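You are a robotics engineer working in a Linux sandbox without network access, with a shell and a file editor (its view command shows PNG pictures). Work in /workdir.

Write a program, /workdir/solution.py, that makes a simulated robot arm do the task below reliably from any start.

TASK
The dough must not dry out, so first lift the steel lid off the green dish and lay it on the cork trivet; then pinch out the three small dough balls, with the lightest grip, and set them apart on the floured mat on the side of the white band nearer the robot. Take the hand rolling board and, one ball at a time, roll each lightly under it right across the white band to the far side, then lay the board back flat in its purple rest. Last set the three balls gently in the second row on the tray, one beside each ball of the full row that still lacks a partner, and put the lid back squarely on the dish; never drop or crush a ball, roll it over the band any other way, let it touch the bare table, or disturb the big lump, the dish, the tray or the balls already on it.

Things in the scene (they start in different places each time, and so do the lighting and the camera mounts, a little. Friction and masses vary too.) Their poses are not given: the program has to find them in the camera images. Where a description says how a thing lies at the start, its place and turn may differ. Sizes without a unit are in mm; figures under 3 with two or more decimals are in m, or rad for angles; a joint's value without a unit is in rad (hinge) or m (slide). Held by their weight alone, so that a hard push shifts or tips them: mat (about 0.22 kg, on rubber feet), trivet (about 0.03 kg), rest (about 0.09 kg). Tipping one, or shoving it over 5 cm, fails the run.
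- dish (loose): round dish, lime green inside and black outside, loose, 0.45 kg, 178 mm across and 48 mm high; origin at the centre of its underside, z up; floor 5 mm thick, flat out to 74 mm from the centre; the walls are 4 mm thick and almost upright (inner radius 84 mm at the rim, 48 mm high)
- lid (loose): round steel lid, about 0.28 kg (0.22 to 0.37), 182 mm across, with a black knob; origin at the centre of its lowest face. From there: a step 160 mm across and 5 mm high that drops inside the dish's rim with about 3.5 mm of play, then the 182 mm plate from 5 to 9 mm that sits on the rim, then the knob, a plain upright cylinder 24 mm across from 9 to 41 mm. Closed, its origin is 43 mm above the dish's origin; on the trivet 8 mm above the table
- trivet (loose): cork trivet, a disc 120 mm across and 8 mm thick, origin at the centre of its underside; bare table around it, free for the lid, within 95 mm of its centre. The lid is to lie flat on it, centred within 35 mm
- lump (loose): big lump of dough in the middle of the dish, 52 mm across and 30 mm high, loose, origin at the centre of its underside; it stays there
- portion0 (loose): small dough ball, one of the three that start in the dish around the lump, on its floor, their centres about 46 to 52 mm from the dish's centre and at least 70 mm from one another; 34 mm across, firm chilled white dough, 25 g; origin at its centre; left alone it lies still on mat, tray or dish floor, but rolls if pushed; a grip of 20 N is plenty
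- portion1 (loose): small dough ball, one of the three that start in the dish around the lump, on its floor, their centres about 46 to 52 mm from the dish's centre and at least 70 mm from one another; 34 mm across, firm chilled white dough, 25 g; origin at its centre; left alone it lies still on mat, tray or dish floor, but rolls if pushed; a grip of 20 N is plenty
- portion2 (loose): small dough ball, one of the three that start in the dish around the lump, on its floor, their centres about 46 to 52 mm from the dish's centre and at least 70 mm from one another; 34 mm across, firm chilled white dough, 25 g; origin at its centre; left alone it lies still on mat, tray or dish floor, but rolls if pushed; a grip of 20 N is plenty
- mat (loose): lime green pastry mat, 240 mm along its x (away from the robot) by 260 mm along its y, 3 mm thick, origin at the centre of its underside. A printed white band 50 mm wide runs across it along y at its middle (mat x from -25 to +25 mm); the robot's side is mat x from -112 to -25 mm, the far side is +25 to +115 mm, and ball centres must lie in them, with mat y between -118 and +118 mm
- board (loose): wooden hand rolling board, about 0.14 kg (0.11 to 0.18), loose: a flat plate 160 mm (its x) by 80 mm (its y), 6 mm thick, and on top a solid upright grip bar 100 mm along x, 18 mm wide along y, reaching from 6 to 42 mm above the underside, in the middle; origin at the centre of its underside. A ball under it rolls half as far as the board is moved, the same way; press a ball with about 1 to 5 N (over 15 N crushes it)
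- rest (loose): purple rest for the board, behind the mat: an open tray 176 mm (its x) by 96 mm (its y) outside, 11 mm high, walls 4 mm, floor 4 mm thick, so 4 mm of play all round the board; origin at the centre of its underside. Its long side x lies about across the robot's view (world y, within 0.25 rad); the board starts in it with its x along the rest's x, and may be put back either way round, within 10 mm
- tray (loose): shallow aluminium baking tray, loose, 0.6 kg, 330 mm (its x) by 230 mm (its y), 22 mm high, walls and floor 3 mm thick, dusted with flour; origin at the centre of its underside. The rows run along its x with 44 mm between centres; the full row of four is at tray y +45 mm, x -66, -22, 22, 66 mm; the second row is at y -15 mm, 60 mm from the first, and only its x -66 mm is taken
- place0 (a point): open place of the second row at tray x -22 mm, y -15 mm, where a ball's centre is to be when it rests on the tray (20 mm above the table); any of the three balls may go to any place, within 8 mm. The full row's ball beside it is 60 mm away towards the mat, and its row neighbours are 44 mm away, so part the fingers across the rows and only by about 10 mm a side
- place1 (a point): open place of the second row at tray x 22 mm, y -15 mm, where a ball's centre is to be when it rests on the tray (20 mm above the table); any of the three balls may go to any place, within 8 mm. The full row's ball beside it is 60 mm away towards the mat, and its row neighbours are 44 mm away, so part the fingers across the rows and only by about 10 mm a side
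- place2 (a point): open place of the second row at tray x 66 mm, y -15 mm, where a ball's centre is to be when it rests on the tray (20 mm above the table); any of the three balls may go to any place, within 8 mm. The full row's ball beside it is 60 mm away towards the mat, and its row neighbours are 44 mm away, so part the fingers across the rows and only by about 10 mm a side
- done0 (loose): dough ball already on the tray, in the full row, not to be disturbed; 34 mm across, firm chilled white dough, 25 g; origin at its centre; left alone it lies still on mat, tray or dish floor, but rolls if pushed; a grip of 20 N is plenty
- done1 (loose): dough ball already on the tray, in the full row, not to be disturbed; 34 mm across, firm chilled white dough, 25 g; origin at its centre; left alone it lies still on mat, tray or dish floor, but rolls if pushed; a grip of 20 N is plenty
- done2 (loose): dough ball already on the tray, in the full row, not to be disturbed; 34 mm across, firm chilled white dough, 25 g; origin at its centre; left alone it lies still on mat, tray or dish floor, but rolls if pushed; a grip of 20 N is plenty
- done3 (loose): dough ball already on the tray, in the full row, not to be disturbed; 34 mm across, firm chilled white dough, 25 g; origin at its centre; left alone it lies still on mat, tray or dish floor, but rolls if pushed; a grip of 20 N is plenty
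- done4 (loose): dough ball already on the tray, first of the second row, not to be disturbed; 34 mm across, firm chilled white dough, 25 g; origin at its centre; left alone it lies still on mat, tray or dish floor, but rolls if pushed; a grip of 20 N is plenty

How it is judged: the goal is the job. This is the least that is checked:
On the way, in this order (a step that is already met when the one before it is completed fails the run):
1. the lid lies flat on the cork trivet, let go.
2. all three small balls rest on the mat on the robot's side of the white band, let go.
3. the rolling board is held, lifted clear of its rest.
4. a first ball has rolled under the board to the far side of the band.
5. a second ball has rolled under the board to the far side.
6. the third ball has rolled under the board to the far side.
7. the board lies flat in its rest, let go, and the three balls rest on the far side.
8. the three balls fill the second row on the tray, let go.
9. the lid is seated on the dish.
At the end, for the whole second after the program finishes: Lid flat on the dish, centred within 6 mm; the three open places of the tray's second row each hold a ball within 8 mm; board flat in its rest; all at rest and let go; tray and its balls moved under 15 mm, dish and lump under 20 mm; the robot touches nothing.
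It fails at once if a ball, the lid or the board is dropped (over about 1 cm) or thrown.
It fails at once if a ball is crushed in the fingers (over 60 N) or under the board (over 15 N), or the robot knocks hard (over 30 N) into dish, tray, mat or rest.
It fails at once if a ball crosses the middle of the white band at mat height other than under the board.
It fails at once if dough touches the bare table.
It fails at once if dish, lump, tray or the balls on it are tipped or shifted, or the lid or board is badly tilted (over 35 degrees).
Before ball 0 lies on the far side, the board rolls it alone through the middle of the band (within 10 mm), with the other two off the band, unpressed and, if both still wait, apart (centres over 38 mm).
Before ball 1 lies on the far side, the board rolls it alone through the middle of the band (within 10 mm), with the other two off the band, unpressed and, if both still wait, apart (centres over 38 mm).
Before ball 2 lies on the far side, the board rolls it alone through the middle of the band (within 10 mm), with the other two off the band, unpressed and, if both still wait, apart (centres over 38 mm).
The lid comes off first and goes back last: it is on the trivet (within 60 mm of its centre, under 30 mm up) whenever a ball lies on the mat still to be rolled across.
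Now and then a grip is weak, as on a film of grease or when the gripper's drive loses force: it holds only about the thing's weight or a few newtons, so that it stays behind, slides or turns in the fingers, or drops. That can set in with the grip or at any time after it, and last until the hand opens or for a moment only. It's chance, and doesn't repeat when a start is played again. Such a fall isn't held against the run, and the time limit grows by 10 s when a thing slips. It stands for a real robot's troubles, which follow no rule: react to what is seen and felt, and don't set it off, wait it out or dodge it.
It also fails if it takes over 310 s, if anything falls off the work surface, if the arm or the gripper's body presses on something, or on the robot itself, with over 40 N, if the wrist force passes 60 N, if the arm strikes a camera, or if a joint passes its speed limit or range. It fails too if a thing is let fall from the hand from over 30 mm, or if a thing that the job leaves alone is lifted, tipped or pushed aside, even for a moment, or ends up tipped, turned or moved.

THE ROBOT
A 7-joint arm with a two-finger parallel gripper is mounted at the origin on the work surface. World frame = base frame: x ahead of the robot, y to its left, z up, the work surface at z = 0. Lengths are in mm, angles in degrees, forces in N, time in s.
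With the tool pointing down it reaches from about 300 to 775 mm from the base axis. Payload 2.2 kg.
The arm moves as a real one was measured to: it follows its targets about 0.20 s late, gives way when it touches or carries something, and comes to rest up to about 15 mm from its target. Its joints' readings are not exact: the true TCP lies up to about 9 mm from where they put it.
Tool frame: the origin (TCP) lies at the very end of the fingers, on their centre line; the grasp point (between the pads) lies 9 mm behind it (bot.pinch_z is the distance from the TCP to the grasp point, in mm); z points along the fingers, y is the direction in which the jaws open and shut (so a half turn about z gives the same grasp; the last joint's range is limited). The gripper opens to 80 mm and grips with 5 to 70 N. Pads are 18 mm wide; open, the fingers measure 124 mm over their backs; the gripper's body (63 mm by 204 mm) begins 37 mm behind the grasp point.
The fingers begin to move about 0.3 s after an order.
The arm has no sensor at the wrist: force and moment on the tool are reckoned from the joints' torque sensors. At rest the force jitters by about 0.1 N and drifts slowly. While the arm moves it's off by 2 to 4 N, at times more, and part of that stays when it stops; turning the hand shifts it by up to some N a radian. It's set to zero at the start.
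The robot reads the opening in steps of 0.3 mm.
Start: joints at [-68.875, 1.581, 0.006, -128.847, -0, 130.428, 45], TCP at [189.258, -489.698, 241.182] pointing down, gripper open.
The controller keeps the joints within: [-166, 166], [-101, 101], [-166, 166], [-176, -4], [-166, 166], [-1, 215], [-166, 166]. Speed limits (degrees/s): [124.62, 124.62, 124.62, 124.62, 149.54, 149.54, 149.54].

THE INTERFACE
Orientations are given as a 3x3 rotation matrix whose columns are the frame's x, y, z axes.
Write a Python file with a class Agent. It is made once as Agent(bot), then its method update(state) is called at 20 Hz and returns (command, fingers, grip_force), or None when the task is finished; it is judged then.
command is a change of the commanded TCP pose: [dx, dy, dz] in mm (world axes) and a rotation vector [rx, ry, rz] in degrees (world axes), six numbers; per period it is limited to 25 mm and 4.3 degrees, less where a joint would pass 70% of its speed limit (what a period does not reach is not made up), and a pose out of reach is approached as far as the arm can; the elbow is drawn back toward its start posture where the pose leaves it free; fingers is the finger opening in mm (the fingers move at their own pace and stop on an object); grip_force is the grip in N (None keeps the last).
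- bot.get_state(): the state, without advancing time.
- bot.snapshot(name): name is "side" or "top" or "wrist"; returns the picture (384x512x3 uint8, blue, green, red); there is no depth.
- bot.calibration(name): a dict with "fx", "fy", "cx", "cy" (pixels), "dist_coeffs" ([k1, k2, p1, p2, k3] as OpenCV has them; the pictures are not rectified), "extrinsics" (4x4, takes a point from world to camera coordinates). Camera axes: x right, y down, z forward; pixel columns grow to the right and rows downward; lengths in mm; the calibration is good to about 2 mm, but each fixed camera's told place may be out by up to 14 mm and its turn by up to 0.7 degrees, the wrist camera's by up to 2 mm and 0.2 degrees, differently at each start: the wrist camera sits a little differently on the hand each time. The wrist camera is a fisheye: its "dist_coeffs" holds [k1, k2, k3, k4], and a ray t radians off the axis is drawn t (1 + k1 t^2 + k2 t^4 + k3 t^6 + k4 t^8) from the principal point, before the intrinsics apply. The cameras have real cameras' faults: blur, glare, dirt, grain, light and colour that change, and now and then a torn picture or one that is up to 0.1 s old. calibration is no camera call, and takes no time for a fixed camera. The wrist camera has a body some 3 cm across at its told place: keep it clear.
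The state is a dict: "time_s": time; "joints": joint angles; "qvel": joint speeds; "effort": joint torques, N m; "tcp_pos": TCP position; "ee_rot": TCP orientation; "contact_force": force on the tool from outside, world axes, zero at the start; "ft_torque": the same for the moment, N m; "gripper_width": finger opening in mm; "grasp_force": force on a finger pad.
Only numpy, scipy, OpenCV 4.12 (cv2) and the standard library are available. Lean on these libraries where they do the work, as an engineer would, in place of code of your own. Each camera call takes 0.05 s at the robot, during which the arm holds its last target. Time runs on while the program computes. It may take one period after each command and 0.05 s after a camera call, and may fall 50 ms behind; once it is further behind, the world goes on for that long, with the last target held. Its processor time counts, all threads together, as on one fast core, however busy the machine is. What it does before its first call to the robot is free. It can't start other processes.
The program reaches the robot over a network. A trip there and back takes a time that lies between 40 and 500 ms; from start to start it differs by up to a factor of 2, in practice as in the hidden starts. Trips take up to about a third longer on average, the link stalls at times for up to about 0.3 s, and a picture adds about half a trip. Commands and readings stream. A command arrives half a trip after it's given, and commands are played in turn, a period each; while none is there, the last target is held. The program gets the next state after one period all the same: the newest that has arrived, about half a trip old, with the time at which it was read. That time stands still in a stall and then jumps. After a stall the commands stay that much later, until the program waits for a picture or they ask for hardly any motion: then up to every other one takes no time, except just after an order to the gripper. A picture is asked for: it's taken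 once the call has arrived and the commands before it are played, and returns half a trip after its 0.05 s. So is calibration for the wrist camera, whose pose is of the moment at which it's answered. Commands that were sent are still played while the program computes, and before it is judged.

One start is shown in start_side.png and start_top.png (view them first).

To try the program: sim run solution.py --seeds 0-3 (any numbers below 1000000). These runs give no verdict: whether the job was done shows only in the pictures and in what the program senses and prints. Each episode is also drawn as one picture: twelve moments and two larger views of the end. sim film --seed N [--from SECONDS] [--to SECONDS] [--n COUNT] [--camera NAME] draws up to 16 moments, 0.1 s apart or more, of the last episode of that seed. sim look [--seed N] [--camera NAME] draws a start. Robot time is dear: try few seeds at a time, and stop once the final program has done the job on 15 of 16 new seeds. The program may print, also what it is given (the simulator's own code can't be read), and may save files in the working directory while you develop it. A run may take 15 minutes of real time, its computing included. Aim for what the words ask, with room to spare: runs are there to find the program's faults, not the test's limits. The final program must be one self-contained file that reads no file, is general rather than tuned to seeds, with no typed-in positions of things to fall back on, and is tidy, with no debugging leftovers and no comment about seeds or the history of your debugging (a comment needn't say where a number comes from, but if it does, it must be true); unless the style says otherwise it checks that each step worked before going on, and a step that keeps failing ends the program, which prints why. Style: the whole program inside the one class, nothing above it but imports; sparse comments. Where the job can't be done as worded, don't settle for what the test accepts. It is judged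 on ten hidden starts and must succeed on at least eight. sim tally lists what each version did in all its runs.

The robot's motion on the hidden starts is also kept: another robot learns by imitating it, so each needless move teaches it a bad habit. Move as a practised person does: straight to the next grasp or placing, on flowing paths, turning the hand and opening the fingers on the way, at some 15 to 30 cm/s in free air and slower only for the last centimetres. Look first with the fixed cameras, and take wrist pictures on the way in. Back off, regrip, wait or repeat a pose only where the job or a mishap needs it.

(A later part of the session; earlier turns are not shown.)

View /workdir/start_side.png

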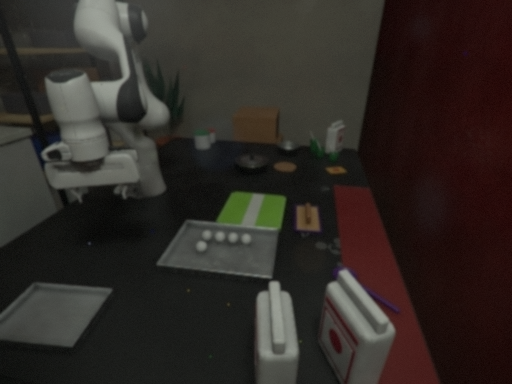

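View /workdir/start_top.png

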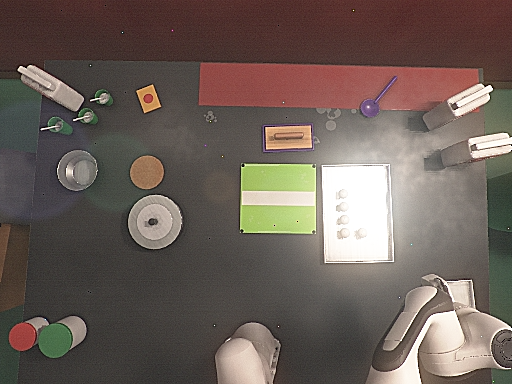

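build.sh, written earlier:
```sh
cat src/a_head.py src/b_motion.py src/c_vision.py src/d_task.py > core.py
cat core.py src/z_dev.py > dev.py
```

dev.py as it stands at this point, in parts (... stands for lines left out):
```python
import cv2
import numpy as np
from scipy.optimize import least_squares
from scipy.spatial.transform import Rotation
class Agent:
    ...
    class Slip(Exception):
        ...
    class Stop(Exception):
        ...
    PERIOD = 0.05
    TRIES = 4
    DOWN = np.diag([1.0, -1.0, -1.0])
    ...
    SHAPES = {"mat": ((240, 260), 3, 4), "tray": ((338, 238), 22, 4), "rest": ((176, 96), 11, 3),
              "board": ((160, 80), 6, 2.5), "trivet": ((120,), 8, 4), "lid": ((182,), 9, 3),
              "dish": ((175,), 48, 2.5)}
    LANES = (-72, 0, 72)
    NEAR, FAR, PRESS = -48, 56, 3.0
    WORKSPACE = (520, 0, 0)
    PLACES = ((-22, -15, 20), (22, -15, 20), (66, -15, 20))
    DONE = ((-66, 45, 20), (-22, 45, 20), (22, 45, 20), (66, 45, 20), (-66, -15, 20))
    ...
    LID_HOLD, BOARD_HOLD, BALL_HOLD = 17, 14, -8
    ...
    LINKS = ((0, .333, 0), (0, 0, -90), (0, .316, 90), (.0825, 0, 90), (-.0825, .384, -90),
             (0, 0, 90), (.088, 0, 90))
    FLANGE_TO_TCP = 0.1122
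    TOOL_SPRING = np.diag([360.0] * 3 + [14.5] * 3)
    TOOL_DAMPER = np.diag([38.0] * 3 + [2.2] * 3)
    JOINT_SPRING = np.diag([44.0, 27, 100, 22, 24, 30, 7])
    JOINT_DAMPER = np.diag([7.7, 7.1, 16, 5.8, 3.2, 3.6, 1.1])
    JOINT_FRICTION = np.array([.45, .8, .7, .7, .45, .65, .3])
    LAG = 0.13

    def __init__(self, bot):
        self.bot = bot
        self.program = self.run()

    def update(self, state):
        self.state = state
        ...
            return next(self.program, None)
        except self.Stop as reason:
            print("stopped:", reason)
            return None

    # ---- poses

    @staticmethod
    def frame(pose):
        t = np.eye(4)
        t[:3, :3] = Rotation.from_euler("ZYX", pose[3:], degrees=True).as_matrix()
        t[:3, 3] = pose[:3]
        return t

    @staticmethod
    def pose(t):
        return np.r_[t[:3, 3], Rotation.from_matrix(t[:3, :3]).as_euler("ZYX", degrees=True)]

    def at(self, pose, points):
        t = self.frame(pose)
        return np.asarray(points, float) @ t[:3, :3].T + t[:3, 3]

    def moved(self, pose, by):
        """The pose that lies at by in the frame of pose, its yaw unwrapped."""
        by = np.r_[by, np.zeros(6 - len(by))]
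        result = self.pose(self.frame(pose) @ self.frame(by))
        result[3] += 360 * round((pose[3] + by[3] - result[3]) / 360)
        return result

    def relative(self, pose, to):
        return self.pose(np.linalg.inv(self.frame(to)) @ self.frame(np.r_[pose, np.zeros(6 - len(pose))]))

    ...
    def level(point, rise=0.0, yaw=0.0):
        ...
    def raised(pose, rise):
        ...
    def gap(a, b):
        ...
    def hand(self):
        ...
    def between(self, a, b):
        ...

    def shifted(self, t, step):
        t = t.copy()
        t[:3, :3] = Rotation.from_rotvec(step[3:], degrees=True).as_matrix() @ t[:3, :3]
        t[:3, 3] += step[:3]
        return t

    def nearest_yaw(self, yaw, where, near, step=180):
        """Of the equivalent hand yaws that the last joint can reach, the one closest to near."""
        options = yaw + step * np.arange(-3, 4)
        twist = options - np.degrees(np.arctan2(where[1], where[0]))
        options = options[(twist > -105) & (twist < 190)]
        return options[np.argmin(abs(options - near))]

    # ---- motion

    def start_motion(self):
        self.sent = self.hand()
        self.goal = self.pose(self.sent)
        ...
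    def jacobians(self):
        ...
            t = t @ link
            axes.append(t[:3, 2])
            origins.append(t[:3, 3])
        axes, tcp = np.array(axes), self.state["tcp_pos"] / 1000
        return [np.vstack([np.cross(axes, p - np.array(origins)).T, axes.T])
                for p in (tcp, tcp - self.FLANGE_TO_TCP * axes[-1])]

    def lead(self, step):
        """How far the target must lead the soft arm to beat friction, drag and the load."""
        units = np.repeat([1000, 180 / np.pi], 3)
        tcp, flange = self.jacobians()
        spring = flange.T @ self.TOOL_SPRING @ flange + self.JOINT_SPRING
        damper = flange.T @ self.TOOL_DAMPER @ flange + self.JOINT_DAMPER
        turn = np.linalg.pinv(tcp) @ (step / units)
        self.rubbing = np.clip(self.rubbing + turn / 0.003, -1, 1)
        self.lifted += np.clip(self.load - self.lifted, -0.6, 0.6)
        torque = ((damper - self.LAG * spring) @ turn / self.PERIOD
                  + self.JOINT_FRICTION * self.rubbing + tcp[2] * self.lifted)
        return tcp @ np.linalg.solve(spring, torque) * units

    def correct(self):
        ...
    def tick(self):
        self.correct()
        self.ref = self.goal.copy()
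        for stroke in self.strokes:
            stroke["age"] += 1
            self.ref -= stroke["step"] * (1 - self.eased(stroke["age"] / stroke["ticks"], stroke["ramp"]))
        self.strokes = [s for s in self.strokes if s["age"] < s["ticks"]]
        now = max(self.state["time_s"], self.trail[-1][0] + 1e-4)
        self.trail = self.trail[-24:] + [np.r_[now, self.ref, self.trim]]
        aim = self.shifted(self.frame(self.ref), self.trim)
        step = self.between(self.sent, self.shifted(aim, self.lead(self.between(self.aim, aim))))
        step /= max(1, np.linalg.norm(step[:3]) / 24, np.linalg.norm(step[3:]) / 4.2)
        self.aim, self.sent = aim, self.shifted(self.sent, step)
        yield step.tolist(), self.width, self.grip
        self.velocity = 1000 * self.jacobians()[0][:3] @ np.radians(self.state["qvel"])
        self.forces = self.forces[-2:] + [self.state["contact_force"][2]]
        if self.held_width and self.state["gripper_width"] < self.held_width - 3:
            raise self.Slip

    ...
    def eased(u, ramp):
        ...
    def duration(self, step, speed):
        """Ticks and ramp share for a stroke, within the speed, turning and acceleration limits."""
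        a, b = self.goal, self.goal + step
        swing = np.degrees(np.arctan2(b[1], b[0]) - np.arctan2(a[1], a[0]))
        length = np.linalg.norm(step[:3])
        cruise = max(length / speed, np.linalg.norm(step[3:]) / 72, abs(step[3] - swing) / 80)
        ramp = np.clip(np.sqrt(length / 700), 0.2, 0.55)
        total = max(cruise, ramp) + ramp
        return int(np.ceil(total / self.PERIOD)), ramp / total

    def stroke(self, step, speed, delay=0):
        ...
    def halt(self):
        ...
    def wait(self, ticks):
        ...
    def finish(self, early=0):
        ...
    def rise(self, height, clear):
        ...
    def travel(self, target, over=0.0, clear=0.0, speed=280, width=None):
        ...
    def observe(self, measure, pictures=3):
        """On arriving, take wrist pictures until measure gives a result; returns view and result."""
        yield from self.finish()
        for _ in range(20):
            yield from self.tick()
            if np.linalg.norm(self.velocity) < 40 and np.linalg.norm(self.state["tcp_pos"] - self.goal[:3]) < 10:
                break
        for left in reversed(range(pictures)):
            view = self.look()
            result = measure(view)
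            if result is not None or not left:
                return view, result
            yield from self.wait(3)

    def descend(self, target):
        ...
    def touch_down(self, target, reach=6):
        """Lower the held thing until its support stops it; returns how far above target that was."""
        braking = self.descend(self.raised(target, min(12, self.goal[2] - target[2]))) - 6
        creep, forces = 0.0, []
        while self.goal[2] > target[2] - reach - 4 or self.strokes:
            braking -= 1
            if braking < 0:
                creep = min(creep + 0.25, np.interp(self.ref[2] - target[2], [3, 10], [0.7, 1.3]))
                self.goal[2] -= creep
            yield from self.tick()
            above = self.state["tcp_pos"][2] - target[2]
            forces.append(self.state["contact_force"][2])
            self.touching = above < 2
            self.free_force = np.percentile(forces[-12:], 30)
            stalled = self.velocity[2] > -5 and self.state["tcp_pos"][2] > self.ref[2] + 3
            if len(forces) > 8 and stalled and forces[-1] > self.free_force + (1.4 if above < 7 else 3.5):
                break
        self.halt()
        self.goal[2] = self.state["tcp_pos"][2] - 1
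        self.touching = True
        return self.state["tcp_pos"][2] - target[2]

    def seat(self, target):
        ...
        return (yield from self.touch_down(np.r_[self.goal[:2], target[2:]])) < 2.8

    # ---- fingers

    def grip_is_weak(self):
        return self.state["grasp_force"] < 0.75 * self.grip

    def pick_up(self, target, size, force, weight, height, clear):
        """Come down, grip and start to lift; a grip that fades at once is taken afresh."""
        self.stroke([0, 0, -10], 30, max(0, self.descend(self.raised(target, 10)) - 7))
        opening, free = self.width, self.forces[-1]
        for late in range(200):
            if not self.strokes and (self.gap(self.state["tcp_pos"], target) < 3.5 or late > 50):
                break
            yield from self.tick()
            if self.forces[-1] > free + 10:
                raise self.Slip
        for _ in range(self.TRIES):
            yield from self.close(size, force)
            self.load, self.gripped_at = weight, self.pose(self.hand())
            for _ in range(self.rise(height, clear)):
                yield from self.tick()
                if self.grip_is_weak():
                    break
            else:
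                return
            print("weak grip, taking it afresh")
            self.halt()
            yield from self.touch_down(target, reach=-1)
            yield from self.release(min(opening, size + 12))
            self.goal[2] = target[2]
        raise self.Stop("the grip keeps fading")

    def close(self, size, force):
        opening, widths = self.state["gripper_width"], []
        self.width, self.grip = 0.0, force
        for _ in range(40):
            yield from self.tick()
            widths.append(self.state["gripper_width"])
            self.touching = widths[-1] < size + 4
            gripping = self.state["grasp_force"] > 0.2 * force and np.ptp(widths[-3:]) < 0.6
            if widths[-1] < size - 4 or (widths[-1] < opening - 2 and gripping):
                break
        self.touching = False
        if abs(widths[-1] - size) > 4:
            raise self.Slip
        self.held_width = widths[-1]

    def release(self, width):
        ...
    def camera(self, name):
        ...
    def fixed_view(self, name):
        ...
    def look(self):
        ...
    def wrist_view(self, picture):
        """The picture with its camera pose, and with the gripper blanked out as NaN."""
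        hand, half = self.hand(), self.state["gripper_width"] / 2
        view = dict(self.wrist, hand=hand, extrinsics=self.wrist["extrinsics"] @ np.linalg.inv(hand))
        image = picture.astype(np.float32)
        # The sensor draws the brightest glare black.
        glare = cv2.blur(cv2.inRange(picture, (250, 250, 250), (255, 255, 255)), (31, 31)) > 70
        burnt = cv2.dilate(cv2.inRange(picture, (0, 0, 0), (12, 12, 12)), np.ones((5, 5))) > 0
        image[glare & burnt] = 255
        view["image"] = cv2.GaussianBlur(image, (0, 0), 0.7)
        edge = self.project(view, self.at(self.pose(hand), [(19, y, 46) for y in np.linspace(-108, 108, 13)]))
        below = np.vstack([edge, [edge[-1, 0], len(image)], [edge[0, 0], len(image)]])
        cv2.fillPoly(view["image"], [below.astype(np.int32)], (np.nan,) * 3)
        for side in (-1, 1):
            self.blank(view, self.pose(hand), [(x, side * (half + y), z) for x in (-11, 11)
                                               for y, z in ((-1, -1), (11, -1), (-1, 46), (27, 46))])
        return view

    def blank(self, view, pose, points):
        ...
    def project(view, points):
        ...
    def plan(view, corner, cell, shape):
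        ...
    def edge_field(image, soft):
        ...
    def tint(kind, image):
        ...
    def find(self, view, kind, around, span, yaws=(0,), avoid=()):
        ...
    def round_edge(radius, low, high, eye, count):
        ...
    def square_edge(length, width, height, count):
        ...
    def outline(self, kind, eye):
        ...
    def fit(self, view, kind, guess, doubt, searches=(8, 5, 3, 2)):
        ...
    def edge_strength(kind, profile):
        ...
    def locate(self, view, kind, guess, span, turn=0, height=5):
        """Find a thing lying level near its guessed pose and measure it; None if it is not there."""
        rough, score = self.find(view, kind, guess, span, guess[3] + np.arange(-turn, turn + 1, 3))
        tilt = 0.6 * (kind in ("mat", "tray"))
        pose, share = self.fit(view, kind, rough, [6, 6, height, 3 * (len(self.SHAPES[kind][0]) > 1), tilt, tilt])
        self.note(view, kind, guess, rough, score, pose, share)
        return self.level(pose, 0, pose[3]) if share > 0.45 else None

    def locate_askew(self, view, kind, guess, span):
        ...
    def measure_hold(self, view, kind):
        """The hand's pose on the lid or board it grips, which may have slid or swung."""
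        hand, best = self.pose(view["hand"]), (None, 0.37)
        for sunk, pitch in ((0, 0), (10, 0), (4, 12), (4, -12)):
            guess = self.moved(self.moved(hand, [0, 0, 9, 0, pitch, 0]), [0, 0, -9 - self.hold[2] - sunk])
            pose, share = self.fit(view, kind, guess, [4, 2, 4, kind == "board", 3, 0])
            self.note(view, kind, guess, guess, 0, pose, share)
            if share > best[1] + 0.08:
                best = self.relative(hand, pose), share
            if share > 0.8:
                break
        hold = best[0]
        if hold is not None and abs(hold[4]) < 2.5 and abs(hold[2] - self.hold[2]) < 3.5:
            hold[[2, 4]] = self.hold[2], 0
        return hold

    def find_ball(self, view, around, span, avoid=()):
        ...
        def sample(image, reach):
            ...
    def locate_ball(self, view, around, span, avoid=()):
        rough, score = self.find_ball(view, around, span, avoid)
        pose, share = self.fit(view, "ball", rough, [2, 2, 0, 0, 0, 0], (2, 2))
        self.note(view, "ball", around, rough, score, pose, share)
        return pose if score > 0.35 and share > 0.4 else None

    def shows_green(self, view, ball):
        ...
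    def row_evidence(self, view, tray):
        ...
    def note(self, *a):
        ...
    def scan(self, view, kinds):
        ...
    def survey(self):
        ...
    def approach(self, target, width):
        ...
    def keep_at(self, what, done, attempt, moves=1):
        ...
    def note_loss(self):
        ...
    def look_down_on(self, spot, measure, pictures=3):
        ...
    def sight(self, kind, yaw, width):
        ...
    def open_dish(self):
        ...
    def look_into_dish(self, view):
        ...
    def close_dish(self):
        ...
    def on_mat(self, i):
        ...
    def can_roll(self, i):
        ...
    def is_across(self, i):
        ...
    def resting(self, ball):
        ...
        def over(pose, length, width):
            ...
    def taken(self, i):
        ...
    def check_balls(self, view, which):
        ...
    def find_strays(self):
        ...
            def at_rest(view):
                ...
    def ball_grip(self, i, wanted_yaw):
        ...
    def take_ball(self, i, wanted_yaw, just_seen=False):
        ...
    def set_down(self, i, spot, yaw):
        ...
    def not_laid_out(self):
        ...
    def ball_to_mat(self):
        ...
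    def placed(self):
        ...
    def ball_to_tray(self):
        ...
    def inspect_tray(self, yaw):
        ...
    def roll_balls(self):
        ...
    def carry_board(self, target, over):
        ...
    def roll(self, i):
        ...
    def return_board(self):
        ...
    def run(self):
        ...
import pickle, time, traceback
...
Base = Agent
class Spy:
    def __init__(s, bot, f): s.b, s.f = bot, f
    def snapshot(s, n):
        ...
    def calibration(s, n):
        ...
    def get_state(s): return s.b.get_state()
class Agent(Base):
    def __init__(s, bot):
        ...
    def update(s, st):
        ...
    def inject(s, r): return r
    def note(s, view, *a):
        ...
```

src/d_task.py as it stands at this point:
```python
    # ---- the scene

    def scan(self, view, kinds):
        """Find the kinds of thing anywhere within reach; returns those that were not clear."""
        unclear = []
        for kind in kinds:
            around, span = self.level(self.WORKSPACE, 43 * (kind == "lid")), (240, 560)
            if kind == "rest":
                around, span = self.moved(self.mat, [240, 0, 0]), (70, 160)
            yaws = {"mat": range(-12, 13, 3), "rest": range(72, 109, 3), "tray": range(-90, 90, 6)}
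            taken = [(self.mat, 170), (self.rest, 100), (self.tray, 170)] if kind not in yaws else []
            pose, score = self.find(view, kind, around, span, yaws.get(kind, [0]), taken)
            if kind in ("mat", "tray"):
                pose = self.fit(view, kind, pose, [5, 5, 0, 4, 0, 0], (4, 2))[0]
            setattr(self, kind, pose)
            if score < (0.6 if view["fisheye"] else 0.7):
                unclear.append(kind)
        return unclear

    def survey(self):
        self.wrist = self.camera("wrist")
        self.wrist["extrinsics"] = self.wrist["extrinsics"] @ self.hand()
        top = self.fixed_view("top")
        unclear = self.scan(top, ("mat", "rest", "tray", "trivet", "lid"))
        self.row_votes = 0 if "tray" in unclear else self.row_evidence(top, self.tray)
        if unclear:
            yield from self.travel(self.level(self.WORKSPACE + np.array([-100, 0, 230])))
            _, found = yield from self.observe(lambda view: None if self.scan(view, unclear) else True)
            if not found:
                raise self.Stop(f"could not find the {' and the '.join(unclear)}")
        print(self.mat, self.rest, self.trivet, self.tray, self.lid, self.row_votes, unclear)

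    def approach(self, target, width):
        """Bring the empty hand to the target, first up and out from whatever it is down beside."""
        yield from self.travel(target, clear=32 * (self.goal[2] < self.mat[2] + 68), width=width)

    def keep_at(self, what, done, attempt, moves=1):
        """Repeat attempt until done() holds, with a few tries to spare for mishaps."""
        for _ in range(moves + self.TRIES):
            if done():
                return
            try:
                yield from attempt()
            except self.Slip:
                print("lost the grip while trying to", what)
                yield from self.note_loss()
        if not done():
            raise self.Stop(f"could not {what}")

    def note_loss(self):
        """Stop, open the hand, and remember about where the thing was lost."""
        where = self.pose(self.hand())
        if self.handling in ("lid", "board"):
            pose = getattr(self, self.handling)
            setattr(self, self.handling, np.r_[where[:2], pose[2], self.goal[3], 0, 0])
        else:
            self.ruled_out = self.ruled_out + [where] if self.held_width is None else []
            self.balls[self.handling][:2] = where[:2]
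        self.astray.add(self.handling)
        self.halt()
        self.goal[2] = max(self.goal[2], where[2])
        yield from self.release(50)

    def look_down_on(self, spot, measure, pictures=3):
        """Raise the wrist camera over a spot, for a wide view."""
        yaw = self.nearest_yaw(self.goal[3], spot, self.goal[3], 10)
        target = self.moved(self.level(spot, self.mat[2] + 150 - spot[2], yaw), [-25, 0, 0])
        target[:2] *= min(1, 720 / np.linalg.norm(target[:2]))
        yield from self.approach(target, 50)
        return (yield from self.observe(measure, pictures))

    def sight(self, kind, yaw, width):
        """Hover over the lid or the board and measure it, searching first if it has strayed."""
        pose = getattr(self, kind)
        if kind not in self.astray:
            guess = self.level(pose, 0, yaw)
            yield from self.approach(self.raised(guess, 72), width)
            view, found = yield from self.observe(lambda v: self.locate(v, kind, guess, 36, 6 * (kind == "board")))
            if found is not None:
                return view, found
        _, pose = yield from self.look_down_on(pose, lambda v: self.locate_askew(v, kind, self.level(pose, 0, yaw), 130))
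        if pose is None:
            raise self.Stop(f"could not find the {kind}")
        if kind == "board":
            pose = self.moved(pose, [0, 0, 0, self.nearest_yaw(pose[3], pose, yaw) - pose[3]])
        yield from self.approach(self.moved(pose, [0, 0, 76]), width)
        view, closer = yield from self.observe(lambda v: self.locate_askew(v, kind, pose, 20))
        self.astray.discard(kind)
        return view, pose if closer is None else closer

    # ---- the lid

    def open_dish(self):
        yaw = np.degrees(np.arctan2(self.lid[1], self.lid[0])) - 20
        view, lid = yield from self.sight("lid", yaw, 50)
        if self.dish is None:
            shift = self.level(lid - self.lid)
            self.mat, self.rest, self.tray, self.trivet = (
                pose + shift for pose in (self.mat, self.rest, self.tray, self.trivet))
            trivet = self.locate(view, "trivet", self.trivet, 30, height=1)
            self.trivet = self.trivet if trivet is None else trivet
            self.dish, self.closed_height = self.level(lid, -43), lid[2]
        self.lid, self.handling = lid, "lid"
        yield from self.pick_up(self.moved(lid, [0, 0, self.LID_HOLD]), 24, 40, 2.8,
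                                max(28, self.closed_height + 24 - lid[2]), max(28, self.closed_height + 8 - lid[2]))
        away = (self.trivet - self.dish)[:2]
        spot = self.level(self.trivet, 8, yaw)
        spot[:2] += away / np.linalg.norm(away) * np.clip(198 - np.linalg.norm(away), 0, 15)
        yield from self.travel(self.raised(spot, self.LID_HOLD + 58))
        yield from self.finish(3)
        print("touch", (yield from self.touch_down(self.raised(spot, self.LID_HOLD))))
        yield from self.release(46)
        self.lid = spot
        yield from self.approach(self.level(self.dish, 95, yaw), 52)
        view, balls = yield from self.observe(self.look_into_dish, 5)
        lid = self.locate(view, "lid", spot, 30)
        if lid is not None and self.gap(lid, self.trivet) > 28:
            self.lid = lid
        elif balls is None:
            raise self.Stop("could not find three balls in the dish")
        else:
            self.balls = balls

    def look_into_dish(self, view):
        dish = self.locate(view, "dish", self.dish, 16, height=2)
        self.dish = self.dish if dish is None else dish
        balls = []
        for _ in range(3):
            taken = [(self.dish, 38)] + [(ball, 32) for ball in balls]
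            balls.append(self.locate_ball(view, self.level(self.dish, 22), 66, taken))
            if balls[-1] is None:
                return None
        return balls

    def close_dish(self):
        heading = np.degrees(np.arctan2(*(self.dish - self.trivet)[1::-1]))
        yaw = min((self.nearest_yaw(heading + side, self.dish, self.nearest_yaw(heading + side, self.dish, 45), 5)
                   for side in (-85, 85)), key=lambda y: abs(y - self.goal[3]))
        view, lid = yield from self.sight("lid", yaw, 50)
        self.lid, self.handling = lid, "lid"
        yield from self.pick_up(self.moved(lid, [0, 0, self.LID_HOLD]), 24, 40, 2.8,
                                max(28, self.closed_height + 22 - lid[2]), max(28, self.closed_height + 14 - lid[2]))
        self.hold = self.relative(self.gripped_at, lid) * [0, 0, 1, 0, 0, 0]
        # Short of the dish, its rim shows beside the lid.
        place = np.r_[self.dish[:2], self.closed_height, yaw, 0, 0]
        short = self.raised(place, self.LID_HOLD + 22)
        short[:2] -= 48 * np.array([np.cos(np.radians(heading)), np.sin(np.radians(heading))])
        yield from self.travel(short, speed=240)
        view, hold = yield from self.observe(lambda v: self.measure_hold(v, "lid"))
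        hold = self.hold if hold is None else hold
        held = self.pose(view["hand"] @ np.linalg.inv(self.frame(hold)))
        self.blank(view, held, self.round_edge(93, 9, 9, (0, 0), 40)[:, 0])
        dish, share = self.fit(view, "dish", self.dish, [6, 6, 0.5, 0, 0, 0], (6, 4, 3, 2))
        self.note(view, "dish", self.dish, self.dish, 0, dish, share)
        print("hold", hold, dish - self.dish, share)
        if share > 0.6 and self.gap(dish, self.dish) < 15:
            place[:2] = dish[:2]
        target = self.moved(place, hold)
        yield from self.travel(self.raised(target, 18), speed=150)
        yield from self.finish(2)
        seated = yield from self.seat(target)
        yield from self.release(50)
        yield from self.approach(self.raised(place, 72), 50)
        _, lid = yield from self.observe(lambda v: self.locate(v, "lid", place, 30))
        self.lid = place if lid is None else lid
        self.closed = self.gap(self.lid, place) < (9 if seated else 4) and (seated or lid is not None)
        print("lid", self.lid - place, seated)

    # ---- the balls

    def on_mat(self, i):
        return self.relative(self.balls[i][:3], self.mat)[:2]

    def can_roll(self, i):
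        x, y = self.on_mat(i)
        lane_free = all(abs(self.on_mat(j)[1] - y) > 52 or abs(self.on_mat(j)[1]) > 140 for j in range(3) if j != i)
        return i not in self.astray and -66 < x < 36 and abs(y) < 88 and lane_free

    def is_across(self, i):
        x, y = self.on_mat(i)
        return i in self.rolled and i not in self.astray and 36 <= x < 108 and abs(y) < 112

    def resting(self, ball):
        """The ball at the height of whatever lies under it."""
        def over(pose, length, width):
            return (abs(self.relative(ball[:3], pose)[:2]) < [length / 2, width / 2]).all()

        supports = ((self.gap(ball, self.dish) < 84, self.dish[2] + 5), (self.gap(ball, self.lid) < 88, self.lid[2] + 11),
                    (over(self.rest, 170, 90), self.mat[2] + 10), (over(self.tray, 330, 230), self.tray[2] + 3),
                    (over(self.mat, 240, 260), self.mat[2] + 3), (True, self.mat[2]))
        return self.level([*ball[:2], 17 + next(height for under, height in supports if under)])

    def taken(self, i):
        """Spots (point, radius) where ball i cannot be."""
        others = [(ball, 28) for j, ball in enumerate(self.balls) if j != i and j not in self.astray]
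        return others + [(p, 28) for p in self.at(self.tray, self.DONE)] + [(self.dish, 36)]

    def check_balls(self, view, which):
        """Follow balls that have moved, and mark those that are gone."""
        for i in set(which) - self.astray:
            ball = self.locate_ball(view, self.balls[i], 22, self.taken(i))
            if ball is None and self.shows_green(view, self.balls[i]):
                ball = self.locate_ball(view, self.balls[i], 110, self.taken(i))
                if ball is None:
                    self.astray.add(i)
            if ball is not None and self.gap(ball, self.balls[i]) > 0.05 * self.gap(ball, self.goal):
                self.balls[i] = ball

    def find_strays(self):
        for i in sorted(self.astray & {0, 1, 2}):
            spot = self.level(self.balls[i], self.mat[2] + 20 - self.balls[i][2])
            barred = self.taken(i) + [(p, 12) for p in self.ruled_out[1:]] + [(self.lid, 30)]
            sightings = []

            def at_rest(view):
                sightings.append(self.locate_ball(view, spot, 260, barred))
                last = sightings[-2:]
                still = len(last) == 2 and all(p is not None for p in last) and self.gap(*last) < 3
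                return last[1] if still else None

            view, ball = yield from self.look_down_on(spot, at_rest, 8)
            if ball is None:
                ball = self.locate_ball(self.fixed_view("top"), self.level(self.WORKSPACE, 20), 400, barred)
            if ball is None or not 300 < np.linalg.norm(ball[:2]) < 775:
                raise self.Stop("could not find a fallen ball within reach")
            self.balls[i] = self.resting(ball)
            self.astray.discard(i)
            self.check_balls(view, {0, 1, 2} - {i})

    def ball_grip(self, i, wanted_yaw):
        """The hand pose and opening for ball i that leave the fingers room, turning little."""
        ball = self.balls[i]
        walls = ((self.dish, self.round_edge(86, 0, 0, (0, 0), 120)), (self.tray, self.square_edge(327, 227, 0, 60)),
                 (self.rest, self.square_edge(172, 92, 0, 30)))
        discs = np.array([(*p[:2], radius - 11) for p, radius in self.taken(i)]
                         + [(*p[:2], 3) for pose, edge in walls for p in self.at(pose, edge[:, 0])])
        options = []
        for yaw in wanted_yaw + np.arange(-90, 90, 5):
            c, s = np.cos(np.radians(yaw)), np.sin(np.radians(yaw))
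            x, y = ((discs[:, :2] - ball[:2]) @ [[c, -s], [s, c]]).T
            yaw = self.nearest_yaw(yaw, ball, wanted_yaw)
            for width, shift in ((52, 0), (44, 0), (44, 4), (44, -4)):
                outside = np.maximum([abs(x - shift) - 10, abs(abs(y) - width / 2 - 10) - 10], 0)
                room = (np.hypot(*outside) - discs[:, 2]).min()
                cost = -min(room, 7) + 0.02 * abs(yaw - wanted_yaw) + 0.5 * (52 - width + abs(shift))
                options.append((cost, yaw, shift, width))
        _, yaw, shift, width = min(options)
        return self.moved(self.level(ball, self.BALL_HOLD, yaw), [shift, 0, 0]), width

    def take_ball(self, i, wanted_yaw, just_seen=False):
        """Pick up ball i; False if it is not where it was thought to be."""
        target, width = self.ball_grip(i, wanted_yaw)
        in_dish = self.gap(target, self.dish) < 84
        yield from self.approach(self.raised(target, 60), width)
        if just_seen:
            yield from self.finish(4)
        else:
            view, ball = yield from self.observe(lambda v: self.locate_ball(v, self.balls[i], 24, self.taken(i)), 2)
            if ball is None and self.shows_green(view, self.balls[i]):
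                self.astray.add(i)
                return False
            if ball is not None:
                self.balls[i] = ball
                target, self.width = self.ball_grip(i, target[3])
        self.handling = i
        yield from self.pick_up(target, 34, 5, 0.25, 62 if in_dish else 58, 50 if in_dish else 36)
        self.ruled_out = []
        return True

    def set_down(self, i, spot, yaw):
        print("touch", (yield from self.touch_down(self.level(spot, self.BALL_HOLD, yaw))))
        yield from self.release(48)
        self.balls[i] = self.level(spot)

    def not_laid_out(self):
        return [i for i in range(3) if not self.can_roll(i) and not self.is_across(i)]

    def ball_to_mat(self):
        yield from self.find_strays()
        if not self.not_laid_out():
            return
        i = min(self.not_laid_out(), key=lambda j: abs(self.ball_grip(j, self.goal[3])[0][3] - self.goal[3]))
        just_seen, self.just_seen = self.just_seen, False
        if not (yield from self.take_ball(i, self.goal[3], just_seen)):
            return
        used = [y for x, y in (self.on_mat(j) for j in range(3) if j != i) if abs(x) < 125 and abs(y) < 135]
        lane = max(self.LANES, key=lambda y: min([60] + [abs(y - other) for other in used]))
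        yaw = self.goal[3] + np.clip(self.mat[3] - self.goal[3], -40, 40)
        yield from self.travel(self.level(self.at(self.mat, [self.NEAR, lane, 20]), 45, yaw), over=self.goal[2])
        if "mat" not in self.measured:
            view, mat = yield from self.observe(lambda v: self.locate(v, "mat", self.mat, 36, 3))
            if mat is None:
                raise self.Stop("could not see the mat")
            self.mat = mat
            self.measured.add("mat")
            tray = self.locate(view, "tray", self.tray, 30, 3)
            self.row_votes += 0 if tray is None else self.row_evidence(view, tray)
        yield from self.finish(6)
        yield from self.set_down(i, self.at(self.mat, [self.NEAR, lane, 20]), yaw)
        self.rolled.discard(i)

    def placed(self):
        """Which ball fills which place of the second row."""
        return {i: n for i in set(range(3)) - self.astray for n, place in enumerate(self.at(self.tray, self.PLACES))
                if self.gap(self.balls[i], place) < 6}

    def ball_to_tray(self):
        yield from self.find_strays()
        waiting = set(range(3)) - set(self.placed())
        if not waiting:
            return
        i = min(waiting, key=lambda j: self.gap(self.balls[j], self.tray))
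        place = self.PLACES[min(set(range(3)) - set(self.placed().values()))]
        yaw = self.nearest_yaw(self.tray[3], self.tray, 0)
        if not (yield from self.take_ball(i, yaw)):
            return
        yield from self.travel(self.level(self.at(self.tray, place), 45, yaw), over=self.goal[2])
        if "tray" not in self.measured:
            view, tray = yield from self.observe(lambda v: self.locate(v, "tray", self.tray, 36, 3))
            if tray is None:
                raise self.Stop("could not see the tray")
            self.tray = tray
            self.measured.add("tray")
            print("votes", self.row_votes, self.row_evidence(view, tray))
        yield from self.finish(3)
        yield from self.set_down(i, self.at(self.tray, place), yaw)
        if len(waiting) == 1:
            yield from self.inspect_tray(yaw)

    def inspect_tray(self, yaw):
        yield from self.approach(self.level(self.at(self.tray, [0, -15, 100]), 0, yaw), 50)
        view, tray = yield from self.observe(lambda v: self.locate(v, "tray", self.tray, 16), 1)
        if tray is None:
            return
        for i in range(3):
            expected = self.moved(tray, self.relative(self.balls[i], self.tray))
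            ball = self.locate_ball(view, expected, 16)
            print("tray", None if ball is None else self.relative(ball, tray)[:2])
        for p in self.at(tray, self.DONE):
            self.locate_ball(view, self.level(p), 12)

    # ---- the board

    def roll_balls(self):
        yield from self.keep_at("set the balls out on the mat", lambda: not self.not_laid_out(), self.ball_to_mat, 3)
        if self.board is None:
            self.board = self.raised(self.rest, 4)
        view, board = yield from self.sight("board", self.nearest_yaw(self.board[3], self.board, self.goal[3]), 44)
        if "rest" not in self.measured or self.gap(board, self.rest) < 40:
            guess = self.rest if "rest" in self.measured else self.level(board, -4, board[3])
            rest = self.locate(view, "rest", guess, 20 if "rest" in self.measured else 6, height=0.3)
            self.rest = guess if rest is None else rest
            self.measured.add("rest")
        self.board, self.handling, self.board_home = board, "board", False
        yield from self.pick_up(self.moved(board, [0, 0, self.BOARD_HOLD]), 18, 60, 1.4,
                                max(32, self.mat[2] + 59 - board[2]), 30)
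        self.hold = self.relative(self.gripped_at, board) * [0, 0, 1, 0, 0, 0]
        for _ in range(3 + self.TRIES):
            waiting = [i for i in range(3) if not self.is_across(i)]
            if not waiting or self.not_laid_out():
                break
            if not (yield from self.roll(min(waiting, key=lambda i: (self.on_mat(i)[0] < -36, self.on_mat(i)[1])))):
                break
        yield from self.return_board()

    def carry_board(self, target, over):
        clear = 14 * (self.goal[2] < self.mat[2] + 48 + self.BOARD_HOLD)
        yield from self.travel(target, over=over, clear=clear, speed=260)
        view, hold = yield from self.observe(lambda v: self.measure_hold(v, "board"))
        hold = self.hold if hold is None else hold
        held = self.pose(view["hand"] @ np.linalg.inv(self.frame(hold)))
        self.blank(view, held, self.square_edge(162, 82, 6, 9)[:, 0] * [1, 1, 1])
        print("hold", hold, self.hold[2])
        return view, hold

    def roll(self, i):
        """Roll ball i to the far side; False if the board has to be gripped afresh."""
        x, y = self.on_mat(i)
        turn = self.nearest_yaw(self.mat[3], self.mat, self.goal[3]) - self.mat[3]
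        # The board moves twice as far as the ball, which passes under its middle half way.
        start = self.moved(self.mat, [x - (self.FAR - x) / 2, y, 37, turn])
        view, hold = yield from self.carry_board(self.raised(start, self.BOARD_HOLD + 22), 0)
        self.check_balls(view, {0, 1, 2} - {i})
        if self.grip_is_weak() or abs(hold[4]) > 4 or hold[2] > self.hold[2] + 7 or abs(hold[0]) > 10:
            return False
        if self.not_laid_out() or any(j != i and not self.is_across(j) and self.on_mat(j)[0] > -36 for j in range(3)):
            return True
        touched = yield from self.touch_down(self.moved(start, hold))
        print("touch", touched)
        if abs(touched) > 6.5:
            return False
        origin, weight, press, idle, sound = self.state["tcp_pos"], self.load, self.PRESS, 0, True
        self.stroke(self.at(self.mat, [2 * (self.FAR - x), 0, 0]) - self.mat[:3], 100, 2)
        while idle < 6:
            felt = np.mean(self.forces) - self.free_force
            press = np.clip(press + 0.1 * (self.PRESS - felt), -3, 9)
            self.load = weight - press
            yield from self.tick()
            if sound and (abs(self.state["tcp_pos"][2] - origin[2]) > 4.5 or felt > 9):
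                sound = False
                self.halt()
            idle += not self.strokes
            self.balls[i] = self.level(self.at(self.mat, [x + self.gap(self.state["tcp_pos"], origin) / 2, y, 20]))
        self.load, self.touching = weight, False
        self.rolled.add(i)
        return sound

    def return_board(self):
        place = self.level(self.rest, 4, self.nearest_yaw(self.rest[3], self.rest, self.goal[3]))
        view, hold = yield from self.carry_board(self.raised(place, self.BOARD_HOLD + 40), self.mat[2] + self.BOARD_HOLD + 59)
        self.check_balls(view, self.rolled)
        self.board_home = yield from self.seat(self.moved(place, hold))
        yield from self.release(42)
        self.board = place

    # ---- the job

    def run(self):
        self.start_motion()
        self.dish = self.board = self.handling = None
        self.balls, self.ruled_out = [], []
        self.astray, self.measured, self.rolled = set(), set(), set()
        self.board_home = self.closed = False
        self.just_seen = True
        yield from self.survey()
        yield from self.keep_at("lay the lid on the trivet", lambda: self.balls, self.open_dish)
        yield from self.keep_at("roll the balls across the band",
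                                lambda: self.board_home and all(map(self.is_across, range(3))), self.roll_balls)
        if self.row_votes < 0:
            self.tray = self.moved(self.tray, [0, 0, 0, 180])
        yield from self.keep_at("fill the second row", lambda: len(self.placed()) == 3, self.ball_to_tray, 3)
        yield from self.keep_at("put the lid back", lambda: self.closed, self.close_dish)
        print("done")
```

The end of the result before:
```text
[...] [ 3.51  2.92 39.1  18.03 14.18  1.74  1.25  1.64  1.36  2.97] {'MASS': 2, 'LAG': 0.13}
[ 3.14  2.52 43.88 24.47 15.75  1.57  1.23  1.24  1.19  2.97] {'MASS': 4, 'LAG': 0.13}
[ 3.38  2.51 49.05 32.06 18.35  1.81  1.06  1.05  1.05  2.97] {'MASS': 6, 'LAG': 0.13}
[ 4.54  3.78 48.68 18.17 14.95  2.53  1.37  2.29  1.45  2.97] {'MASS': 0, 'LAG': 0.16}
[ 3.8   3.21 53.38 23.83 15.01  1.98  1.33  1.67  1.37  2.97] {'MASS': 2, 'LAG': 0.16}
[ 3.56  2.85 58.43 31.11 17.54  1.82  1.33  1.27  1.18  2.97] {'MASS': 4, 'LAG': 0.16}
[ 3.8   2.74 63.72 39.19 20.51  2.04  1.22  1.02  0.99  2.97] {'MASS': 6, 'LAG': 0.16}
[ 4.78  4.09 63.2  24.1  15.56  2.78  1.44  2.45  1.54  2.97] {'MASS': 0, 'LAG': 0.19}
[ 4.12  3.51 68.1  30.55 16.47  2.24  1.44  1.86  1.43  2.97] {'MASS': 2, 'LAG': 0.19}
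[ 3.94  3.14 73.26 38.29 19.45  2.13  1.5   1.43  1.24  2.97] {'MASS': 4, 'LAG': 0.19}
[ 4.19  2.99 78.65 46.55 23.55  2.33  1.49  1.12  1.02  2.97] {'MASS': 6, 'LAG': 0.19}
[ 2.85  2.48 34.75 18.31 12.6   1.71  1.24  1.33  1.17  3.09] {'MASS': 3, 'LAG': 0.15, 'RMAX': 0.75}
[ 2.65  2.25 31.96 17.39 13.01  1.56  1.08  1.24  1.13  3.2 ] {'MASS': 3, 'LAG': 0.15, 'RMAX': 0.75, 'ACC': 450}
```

```bash
cd /workdir; cat > ed.py <<'E'
def sub(f,*pairs):
    p='src/'+[x for x in ('a_head','b_motion','c_vision','d_task','z_dev') if x[0]==f][0]+'.py';s=open(p).read()
    for a,b in zip(pairs[::2],pairs[1::2]):
        assert s.count(a)==1,(s.count(a),a)
        s=s.replace(a,b)
    open(p,'w').write(s)
E
python3 - <<'E'
from ed import sub
sub('a',"    LAG = 0.13\n","    MASS, LAG = 3.0, 0.11\n    TWIST = (-105, 190)\n")
sub('b',"self.ACC","600","self.RMAX","0.65",
'''    def nearest_yaw(self, yaw, where, near, step=180):
        """Of the equivalent hand yaws that the last joint can reach, the one closest to near."""
        options = yaw + step * np.arange(-3, 4)
        twist = options - np.degrees(np.arctan2(where[1], where[0]))
        options = options[(twist > -105) & (twist < 190)]
        return options[np.argmin(abs(options - near))]
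''','''    @staticmethod
    def bearing(vector):
        return np.degrees(np.arctan2(vector[1], vector[0]))

    def reachable(self, yaw, where):
        return np.clip(yaw, *(self.bearing(where) + self.TWIST))

    def nearest_yaw(self, yaw, where, near):
        """Of the hand yaws that give the same grasp and can be reached, the one closest to near."""
        options = yaw + 180.0 * np.arange(-3, 4)
        options = options[self.reachable(options, where) == options]
        return options[np.argmin(abs(options - near))]
''',
'''        a, b = self.goal, self.goal + step
        swing = np.degrees(np.arctan2(b[1], b[0]) - np.arctan2(a[1], a[0]))
''','''        swing = self.bearing(self.goal + step) - self.bearing(self.goal)
''',
'''        self.velocity = 1000 * self.jacobians()[0][:3] @ np.radians(self.state["qvel"])
''','',
'''    def lead(self''','''    def velocity(self):
        return 1000 * self.jacobians()[0][:3] @ np.radians(self.state["qvel"])

    def lead(self''',
'''        for _ in range(20):
            yield from self.tick()
            if np.linalg.norm(self.velocity) < 40 and np.linalg.norm(self.state["tcp_pos"] - self.goal[:3]) < 10:
                break
        for left in reversed(range(pictures)):
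            view = self.look()
''','''        for _ in range(20):
            yield from self.tick()
            if np.linalg.norm(self.velocity()) < 40 and np.linalg.norm(self.state["tcp_pos"] - self.goal[:3]) < 10:
                break
        for left in reversed(range(pictures)):
            view = self.look()
            if np.linalg.norm(self.velocity()) > 25:
                view = self.look()
''',"self.velocity[2]","self.velocity()[2]",
"def pick_up(self, target, size, force, weight, height, clear):","def pick_up(self, target, size, force, weight, height, clear, watch=None):",
"yield from self.close(size, force)","yield from self.close(size, force, watch)",
"def close(self, size, force):","def close(self, size, force, watch):",
'''        for _ in range(40):
            yield from self.tick()
            widths''','''        for i in range(40):
            yield from self.tick()
            if watch and i == 5:
                watch(self.look())
            widths''',
"reach=-1)","reach=0)")
sub('c','''        hand, half = self.hand(), self.state["gripper_width"] / 2
''','''        hand, half = self.hand(), self.state["gripper_width"] / 2
        hand[:3, 3] -= 0.04 * self.velocity()
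''',
'''        return self.level(pose, 0, pose[3]) if share > 0.45 else None
''','''        # An apparent tilt comes from the joint readings; it is taken out about the point under the hand.
        pivot = np.r_[self.relative(view["hand"][:3, 3], pose)[:2], self.SHAPES[kind][1]]
        return self.moved(self.level(self.at(pose, pivot), 0, pose[3]), -pivot) if share > 0.45 else None
''',
'''        hold = best[0]
''','''        hold = best[0]
        if hold is not None: print("raw", hold)
''',
"score > 0.35 and","score > (0.35 if span < 70 else 0.5) and")
sub('d',"yaw = self.nearest_yaw(self.goal[3], spot, self.goal[3], 10)","yaw = self.reachable(self.goal[3], spot)",
"np.degrees(np.arctan2(self.lid[1], self.lid[0])) - 20","self.bearing(self.lid) - 20",
'''        heading = np.degrees(np.arctan2(*(self.dish - self.trivet)[1::-1]))
        yaw = min((self.nearest_yaw(heading + side, self.dish, self.nearest_yaw(heading + side, self.dish, 45), 5)
                   for side in (-85, 85)), key=lambda y: abs(y - self.goal[3]))
''','''        heading = self.bearing(self.dish - self.trivet) % 360
        yaw = min(self.reachable(heading - np.array([85, 275]), self.dish), key=lambda y: abs(y - self.goal[3]))
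''',
"> 0.05 * self.gap(ball, self.goal)","> 0.08 * self.gap(ball, self.goal)",
'''        self.handling = i
        yield from self.pick_up(target, 34, 5, 0.25, 62 if in_dish else 58, 50 if in_dish else 36)
''','''
        def watch(view):
            ball = self.locate_ball(view, self.balls[i], 8)
            if ball is not None:
                self.ball_ahead = self.relative(ball, self.pose(view["hand"]))[0]
            print("ahead", ball is not None and self.ball_ahead)

        self.handling, self.ball_ahead = i, self.relative(self.balls[i], target)[0]
        yield from self.pick_up(target, 34, 5, 0.25, 62 if in_dish else 58, 50 if in_dish else 36,
                                watch if exact else None)
''',"just_seen=False):","just_seen=False, exact=False):","self.take_ball(i, yaw)","self.take_ball(i, yaw, exact=True)",
'''print("touch", (yield from self.touch_down(self.level(spot, self.BALL_HOLD, yaw))))''',
'''target = self.moved(self.level(spot, self.BALL_HOLD, yaw), [-self.ball_ahead, 0, 0])
        print("touch", round((yield from self.touch_down(target, reach=1)), 1))''',
'''        place = self.PLACES[min(set(range(3)) - set(self.placed().values()))]
        yaw = self.nearest_yaw(self.tray[3], self.tray, 0)
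''','''        yaw = self.nearest_yaw(self.tray[3], self.tray, 0)
        # Filled from the camera's side, the whole row is in view when the hand comes up for the last time.
        place = max((p for n, p in enumerate(self.PLACES) if n not in self.placed().values()),
                    key=lambda p: p[0] * np.cos(np.radians(yaw - self.tray[3])))
''',
'''        turn = self.nearest_yaw(self.mat[3], self.mat, self.goal[3]) - self.mat[3]
''','',"y, 37, turn])","y, 37])","> 4.5 or felt","> 7 or felt",
"self.nearest_yaw(self.rest[3], self.rest, self.goal[3]))","self.nearest_yaw(self.rest[3], self.rest, self.board[3]))",
'''        self.blank(view, held, self.square_edge(162, 82, 6, 9)[:, 0] * [1, 1, 1])
''','''        self.blank(view, held, self.square_edge(162, 82, 6, 20)[:, 0])
        hold[0] *= abs(hold[0]) > 5
''')
s=open('src/d_task.py').read()
a=s.index('    def inspect_tray');b=s.index('    # ---- the board')
s=s[:a]+'''    def inspect_tray(self):
        yield from self.travel(self.raised(self.goal, 70))
        view, tray = yield from self.observe(lambda v: self.locate(v, "tray", self.tray, 16), 2)
        if tray is None:
            return
        spots = {i: self.moved(tray, self.relative(self.balls[i], self.tray)) for i in range(3)}
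        for i, spot in spots.items():
            others = [(p, 28) for p in [*self.at(tray, self.DONE)] + [p for j, p in spots.items() if j != i]]
            ball = self.locate_ball(view, spot, 6, others)
            if ball is None:
                ball = self.locate_ball(view, spot, 90, others)
            if ball is not None:
                self.balls[i] = self.level(self.moved(self.tray, self.relative(ball, tray)))
            print("tray", None if ball is None else self.relative(ball, tray)[:2])

'''+s[b:]
s=s.replace("self.inspect_tray(yaw)","self.inspect_tray()")
open('src/d_task.py','w').write(s)
E
sh build.sh;  sim run dev.py --seeds 4-7 | tee last.txt | grep -v "^seed.*drawn" | awk '/^seed|peaks|LOG|^    \[/{printf "\n"} {sub(/^ +/,"");printf "%s | ", $0}'
```

```text

seed 4: ran (149.47 s, 0.42 s of it while the program computed) | 
peaks (forces smoothed over 0.04 s; joint_speed as a share of its limit): {'wrist_N': 5.87, 'joint_speed': 0.52} | printed: | 
LOG d/r17180490.pkl | 
[453.7 -24.8   0.   -1.6   0.    0. ] [669.6 -37.6   0.  102.    0.    0. ] [592. 348.   0.   0.   0.   0.] [ 479.9 -318.7    0.     2.1    0.     0. ] [415. 300.  43.   0.   0.   0.] 0.68837875 [] | touch 0.5446910883432494 | touch 1.4 | touch 1.5 | touch 1.0 | weak grip, taking it afresh | raw [-1.3  0.1 17.2 -0.1 -1.1  0. ] | hold [-0.   0.1 14.5 -0.1  0.   0. ] 14.547559842644294 | touch 2.080023411524877 | raw [-1.4  0.1 17.3  0.  -1.2 -0. ] | hold [-0.   0.1 14.5  0.   0.  -0. ] 14.547559842644294 | touch 1.8758783970183117 | raw [-0.9 -0.6 15.9 -0.3  0.1 -0. ] | hold [-0.  -0.6 14.5 -0.3  0.  -0. ] 14.547559842644294 | touch 1.9659501572889582 | raw [-1.4 -0.  17.1 -0.1 -1.2  0. ] | hold [-0.  -0.  14.5 -0.1  0.   0. ] 14.547559842644294 | seat -1.7 | touch -1.1 | raw [-3.6  0.3 16.1  0.3 -1.5 -0. ] | hold [-0.   0.3 13.9  0.3  0.  -0. ] 13.864661137180994 | touch 1.8037027256772404 | raw [-3.6  0.1 16.   0.2 -1.3 -0. ] | hold [-0.   0.1 13.9  0.2  0.  -0. ] 13.864661137180994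 | seat -3.3 | touch -1.1 | raw [-3.7  0.2 16.  -0.1 -1.2  0. ] | hold [-0.   0.2 14.  -0.1  0.   0. ] 13.96600402413117 | touch 1.350161290864925 | raw [-3.7  0.  15.7 -0.  -1.1  0. ] | hold [-0.  0. 14. -0.  0.  0.] 13.96600402413117 | seat -3.4 | touch -1.0 | raw [-3.4  0.2 15.8  0.1 -1.3 -0. ] | hold [-0.   0.2 13.9  0.1  0.  -0. ] 13.938872325895149 | touch 0.8915201313623271 | raw [-3.3  0.1 15.6  0.1 -1.2 -0. ] | hold [-0.   0.1 13.9  0.1  0.  -0. ] 13.938872325895149 | seat -3.6 | touch -1.2 | raw [-3.5  0.2 15.3  0.3 -2.3 -0. ] | hold [-0.   0.2 14.   0.3  0.  -0. ] 13.963103733595041 | touch 1.613134574992138 | raw [-3.3  0.1 16.1  0.  -1.1 -0. ] | hold [-0.   0.1 14.   0.   0.  -0. ] 13.963103733595041 | seat -3.1 | stopped: could not roll the balls across the band | 
seed 5: ran (101.02 s, 0.62 s of it while the program computed) | 
peaks (forces smoothed over 0.04 s; joint_speed as a share of its limit): {'wrist_N': 6.46, 'joint_speed': 0.56} | printed: | 
LOG d/r17180489.pkl | 
[475.7 -77.1   0.    2.    0.    0. ] [676.5 -59.5   0.   90.    0.    0. ] [604. 380.   0.   0.   0.   0.] [ 462.7 -339.3    0.    -1.1    0.     0. ] [418. 285.  43.   0.   0.   0.] 0.65451986 [] | touch 1.0615020785740796 | touch -1.4 | touch -1.6 | touch -1.2 | raw [-1.5  0.5 15.9  0.3 -1.3 -0. ] | hold [-0.   0.5 14.1  0.3  0.  -0. ] 14.106295578426126 | touch 1.6784304086126838 | raw [-1.6  0.4 15.7  0.4 -1.8 -0. ] | hold [-0.   0.4 14.1  0.4  0.  -0. ] 14.106295578426126 | touch 1.3429658758203757 | raw [-1.4 -0.6 12.9  0.6 -2.9 -0. ] | hold [-0.  -0.6 12.9  0.6 -2.9 -0. ] 14.106295578426126 | touch -0.6494228468747565 | raw [-1.9  0.5 16.  -0.1 -1.   0. ] | hold [-0.   0.5 14.1 -0.1  0.   0. ] 14.106295578426126 | seat -1.5 | ahead 0.30856749348174617 | votes 0.98052824 0.0 | touch 0.6 | ahead -0.1058188329030827 | touch 0.4 | ahead -1.270671058879202 | touch -1.0 | tray [ 65.8 -18.9] | tray [-23.6 -20.5] | tray [ 21.4 -20. ] | raw [ 2.1 -0.4 16.2 -0.   1.1 -0. ] | hold [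 2.1 -0.4 16.9 -0.   0.  -0. ] [-3.7 -3.1  0.5  0.   0.   0. ] 1.0 | seat 4.4 | lid [-4.1 -0.8  0.4  0.   0.   0. ] True | done | 
seed 6: ran (99.38 s, 0.51 s of it while the program computed) | 
peaks (forces smoothed over 0.04 s; joint_speed as a share of its limit): {'wrist_N': 3.72, 'joint_speed': 0.52} | printed: | 
LOG d/r17180579.pkl | 
[481.7 -17.3   0.   -2.1   0.    0. ] [706.5  -8.2   0.   87.    0.    0. ] [608. 332.   0.   0.   0.   0.] [ 513.4 -289.4    0.     0.8    0.     0. ] [370. 270.  43.   0.   0.   0.] 0.4536404 [] | touch 1.315087520465994 | touch 0.2 | touch 0.6 | touch 0.5 | raw [-2.4  0.8 16.3  0.  -1.2 -0. ] | hold [-0.   0.8 14.1  0.   0.  -0. ] 14.08634249787444 | touch 1.6770635662175906 | raw [-2.5  1.  16.2 -0.1 -1.3  0. ] | hold [-0.   1.  14.1 -0.1  0.   0. ] 14.08634249787444 | touch 1.4708637643674933 | raw [-1.9  0.4 15.7 -0.4  0.3 -0. ] | hold [-0.   0.4 14.1 -0.4  0.  -0. ] 14.08634249787444 | touch 1.7064570344625523 | raw [-2.6  0.7 16.  -0.1 -1.5  0. ] | hold [-0.   0.7 14.1 -0.1  0.   0. ] 14.08634249787444 | seat -1.8 | ahead 0.8309349569341293 | votes 1.1066861 0.0 | touch 0.6 | ahead -0.347169510879894 | touch -0.7 | ahead -0.818218945909166 | touch -1.3 | tray None | tray None | tray None | raw [ 2.8 -0.3 16.3 -0.   1.  -0. ] | hold [ 2.8 -0.3 17.2 -0.   0.  -0. ] [ 5.4 -1.7 -0.1  0.   0.   0. ] 0.9090909090909091 | seat 4.5 | lid [-6.3 -3.   0.8  0.   0.   0. ] True | done | 
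seed 7: ran (100.72 s, 0.47 s of it while the program computed) | 
peaks (forces smoothed over 0.04 s; joint_speed as a share of its limit): {'wrist_N': 4.11, 'joint_speed': 0.57} | printed: | 
LOG d/r17180489.pkl | 
[479.8 -33.2   0.    1.2   0.    0. ] [707.8 -40.    0.   75.    0.    0. ] [644. 280.   0.   0.   0.   0.] [ 490.5 -328.2    0.     6.3    0.     0. ] [436. 213.  43.   0.   0.   0.] 0.7800941 [] | touch 2.21992888263933 | touch 0.0 | touch 0.3 | touch -0.1 | raw [ 0.8 -0.8 15.4 -0.4  0.3 -0. ] | hold [ 0.  -0.8 14.4 -0.4  0.  -0. ] 14.43133409197979 | touch -1.6524107914924784 | raw [ 0.6 -0.8 15.5 -0.6 -0.3  0. ] | hold [ 0.  -0.8 14.4 -0.6  0.   0. ] 14.43133409197979 | touch -1.682589040519069 | raw [ 0.7 -0.9 15.7 -0.6  0.3 -0. ] | hold [ 0.  -0.9 14.4 -0.6  0.  -0. ] 14.43133409197979 | touch -1.563556640388697 | raw [ 1.  -0.8 15.3 -0.4  0.6 -0. ] | hold [ 0.  -0.8 14.4 -0.4  0.  -0. ] 14.43133409197979 | seat -3.2 | ahead -0.19152552595983252 | votes 1.4967899 0.0 | touch 0.4 | ahead -0.23420295680784875 | touch -0.5 | ahead -1.8868227046152697 | weak grip, taking it afresh | ahead -0.06867749945945434 | touch -1.2 | tray [-21.8 -19.5] | tray [ 70.2 -17.2] | tray [ 21.9 -19.1] | raw [ 1.4 -0.9 16.1 -0.   0.9 -0. ] | hold [ 1.4 -0.9 17.1 -0.   0.  -0. ] [ 0.2 -3.6 -0.5  0.   0.   0. ] 1.0 | seat 0.5 | lid [ 1.  -0.3  0.3  0.   0.   0. ] True | done | 4 run |
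```

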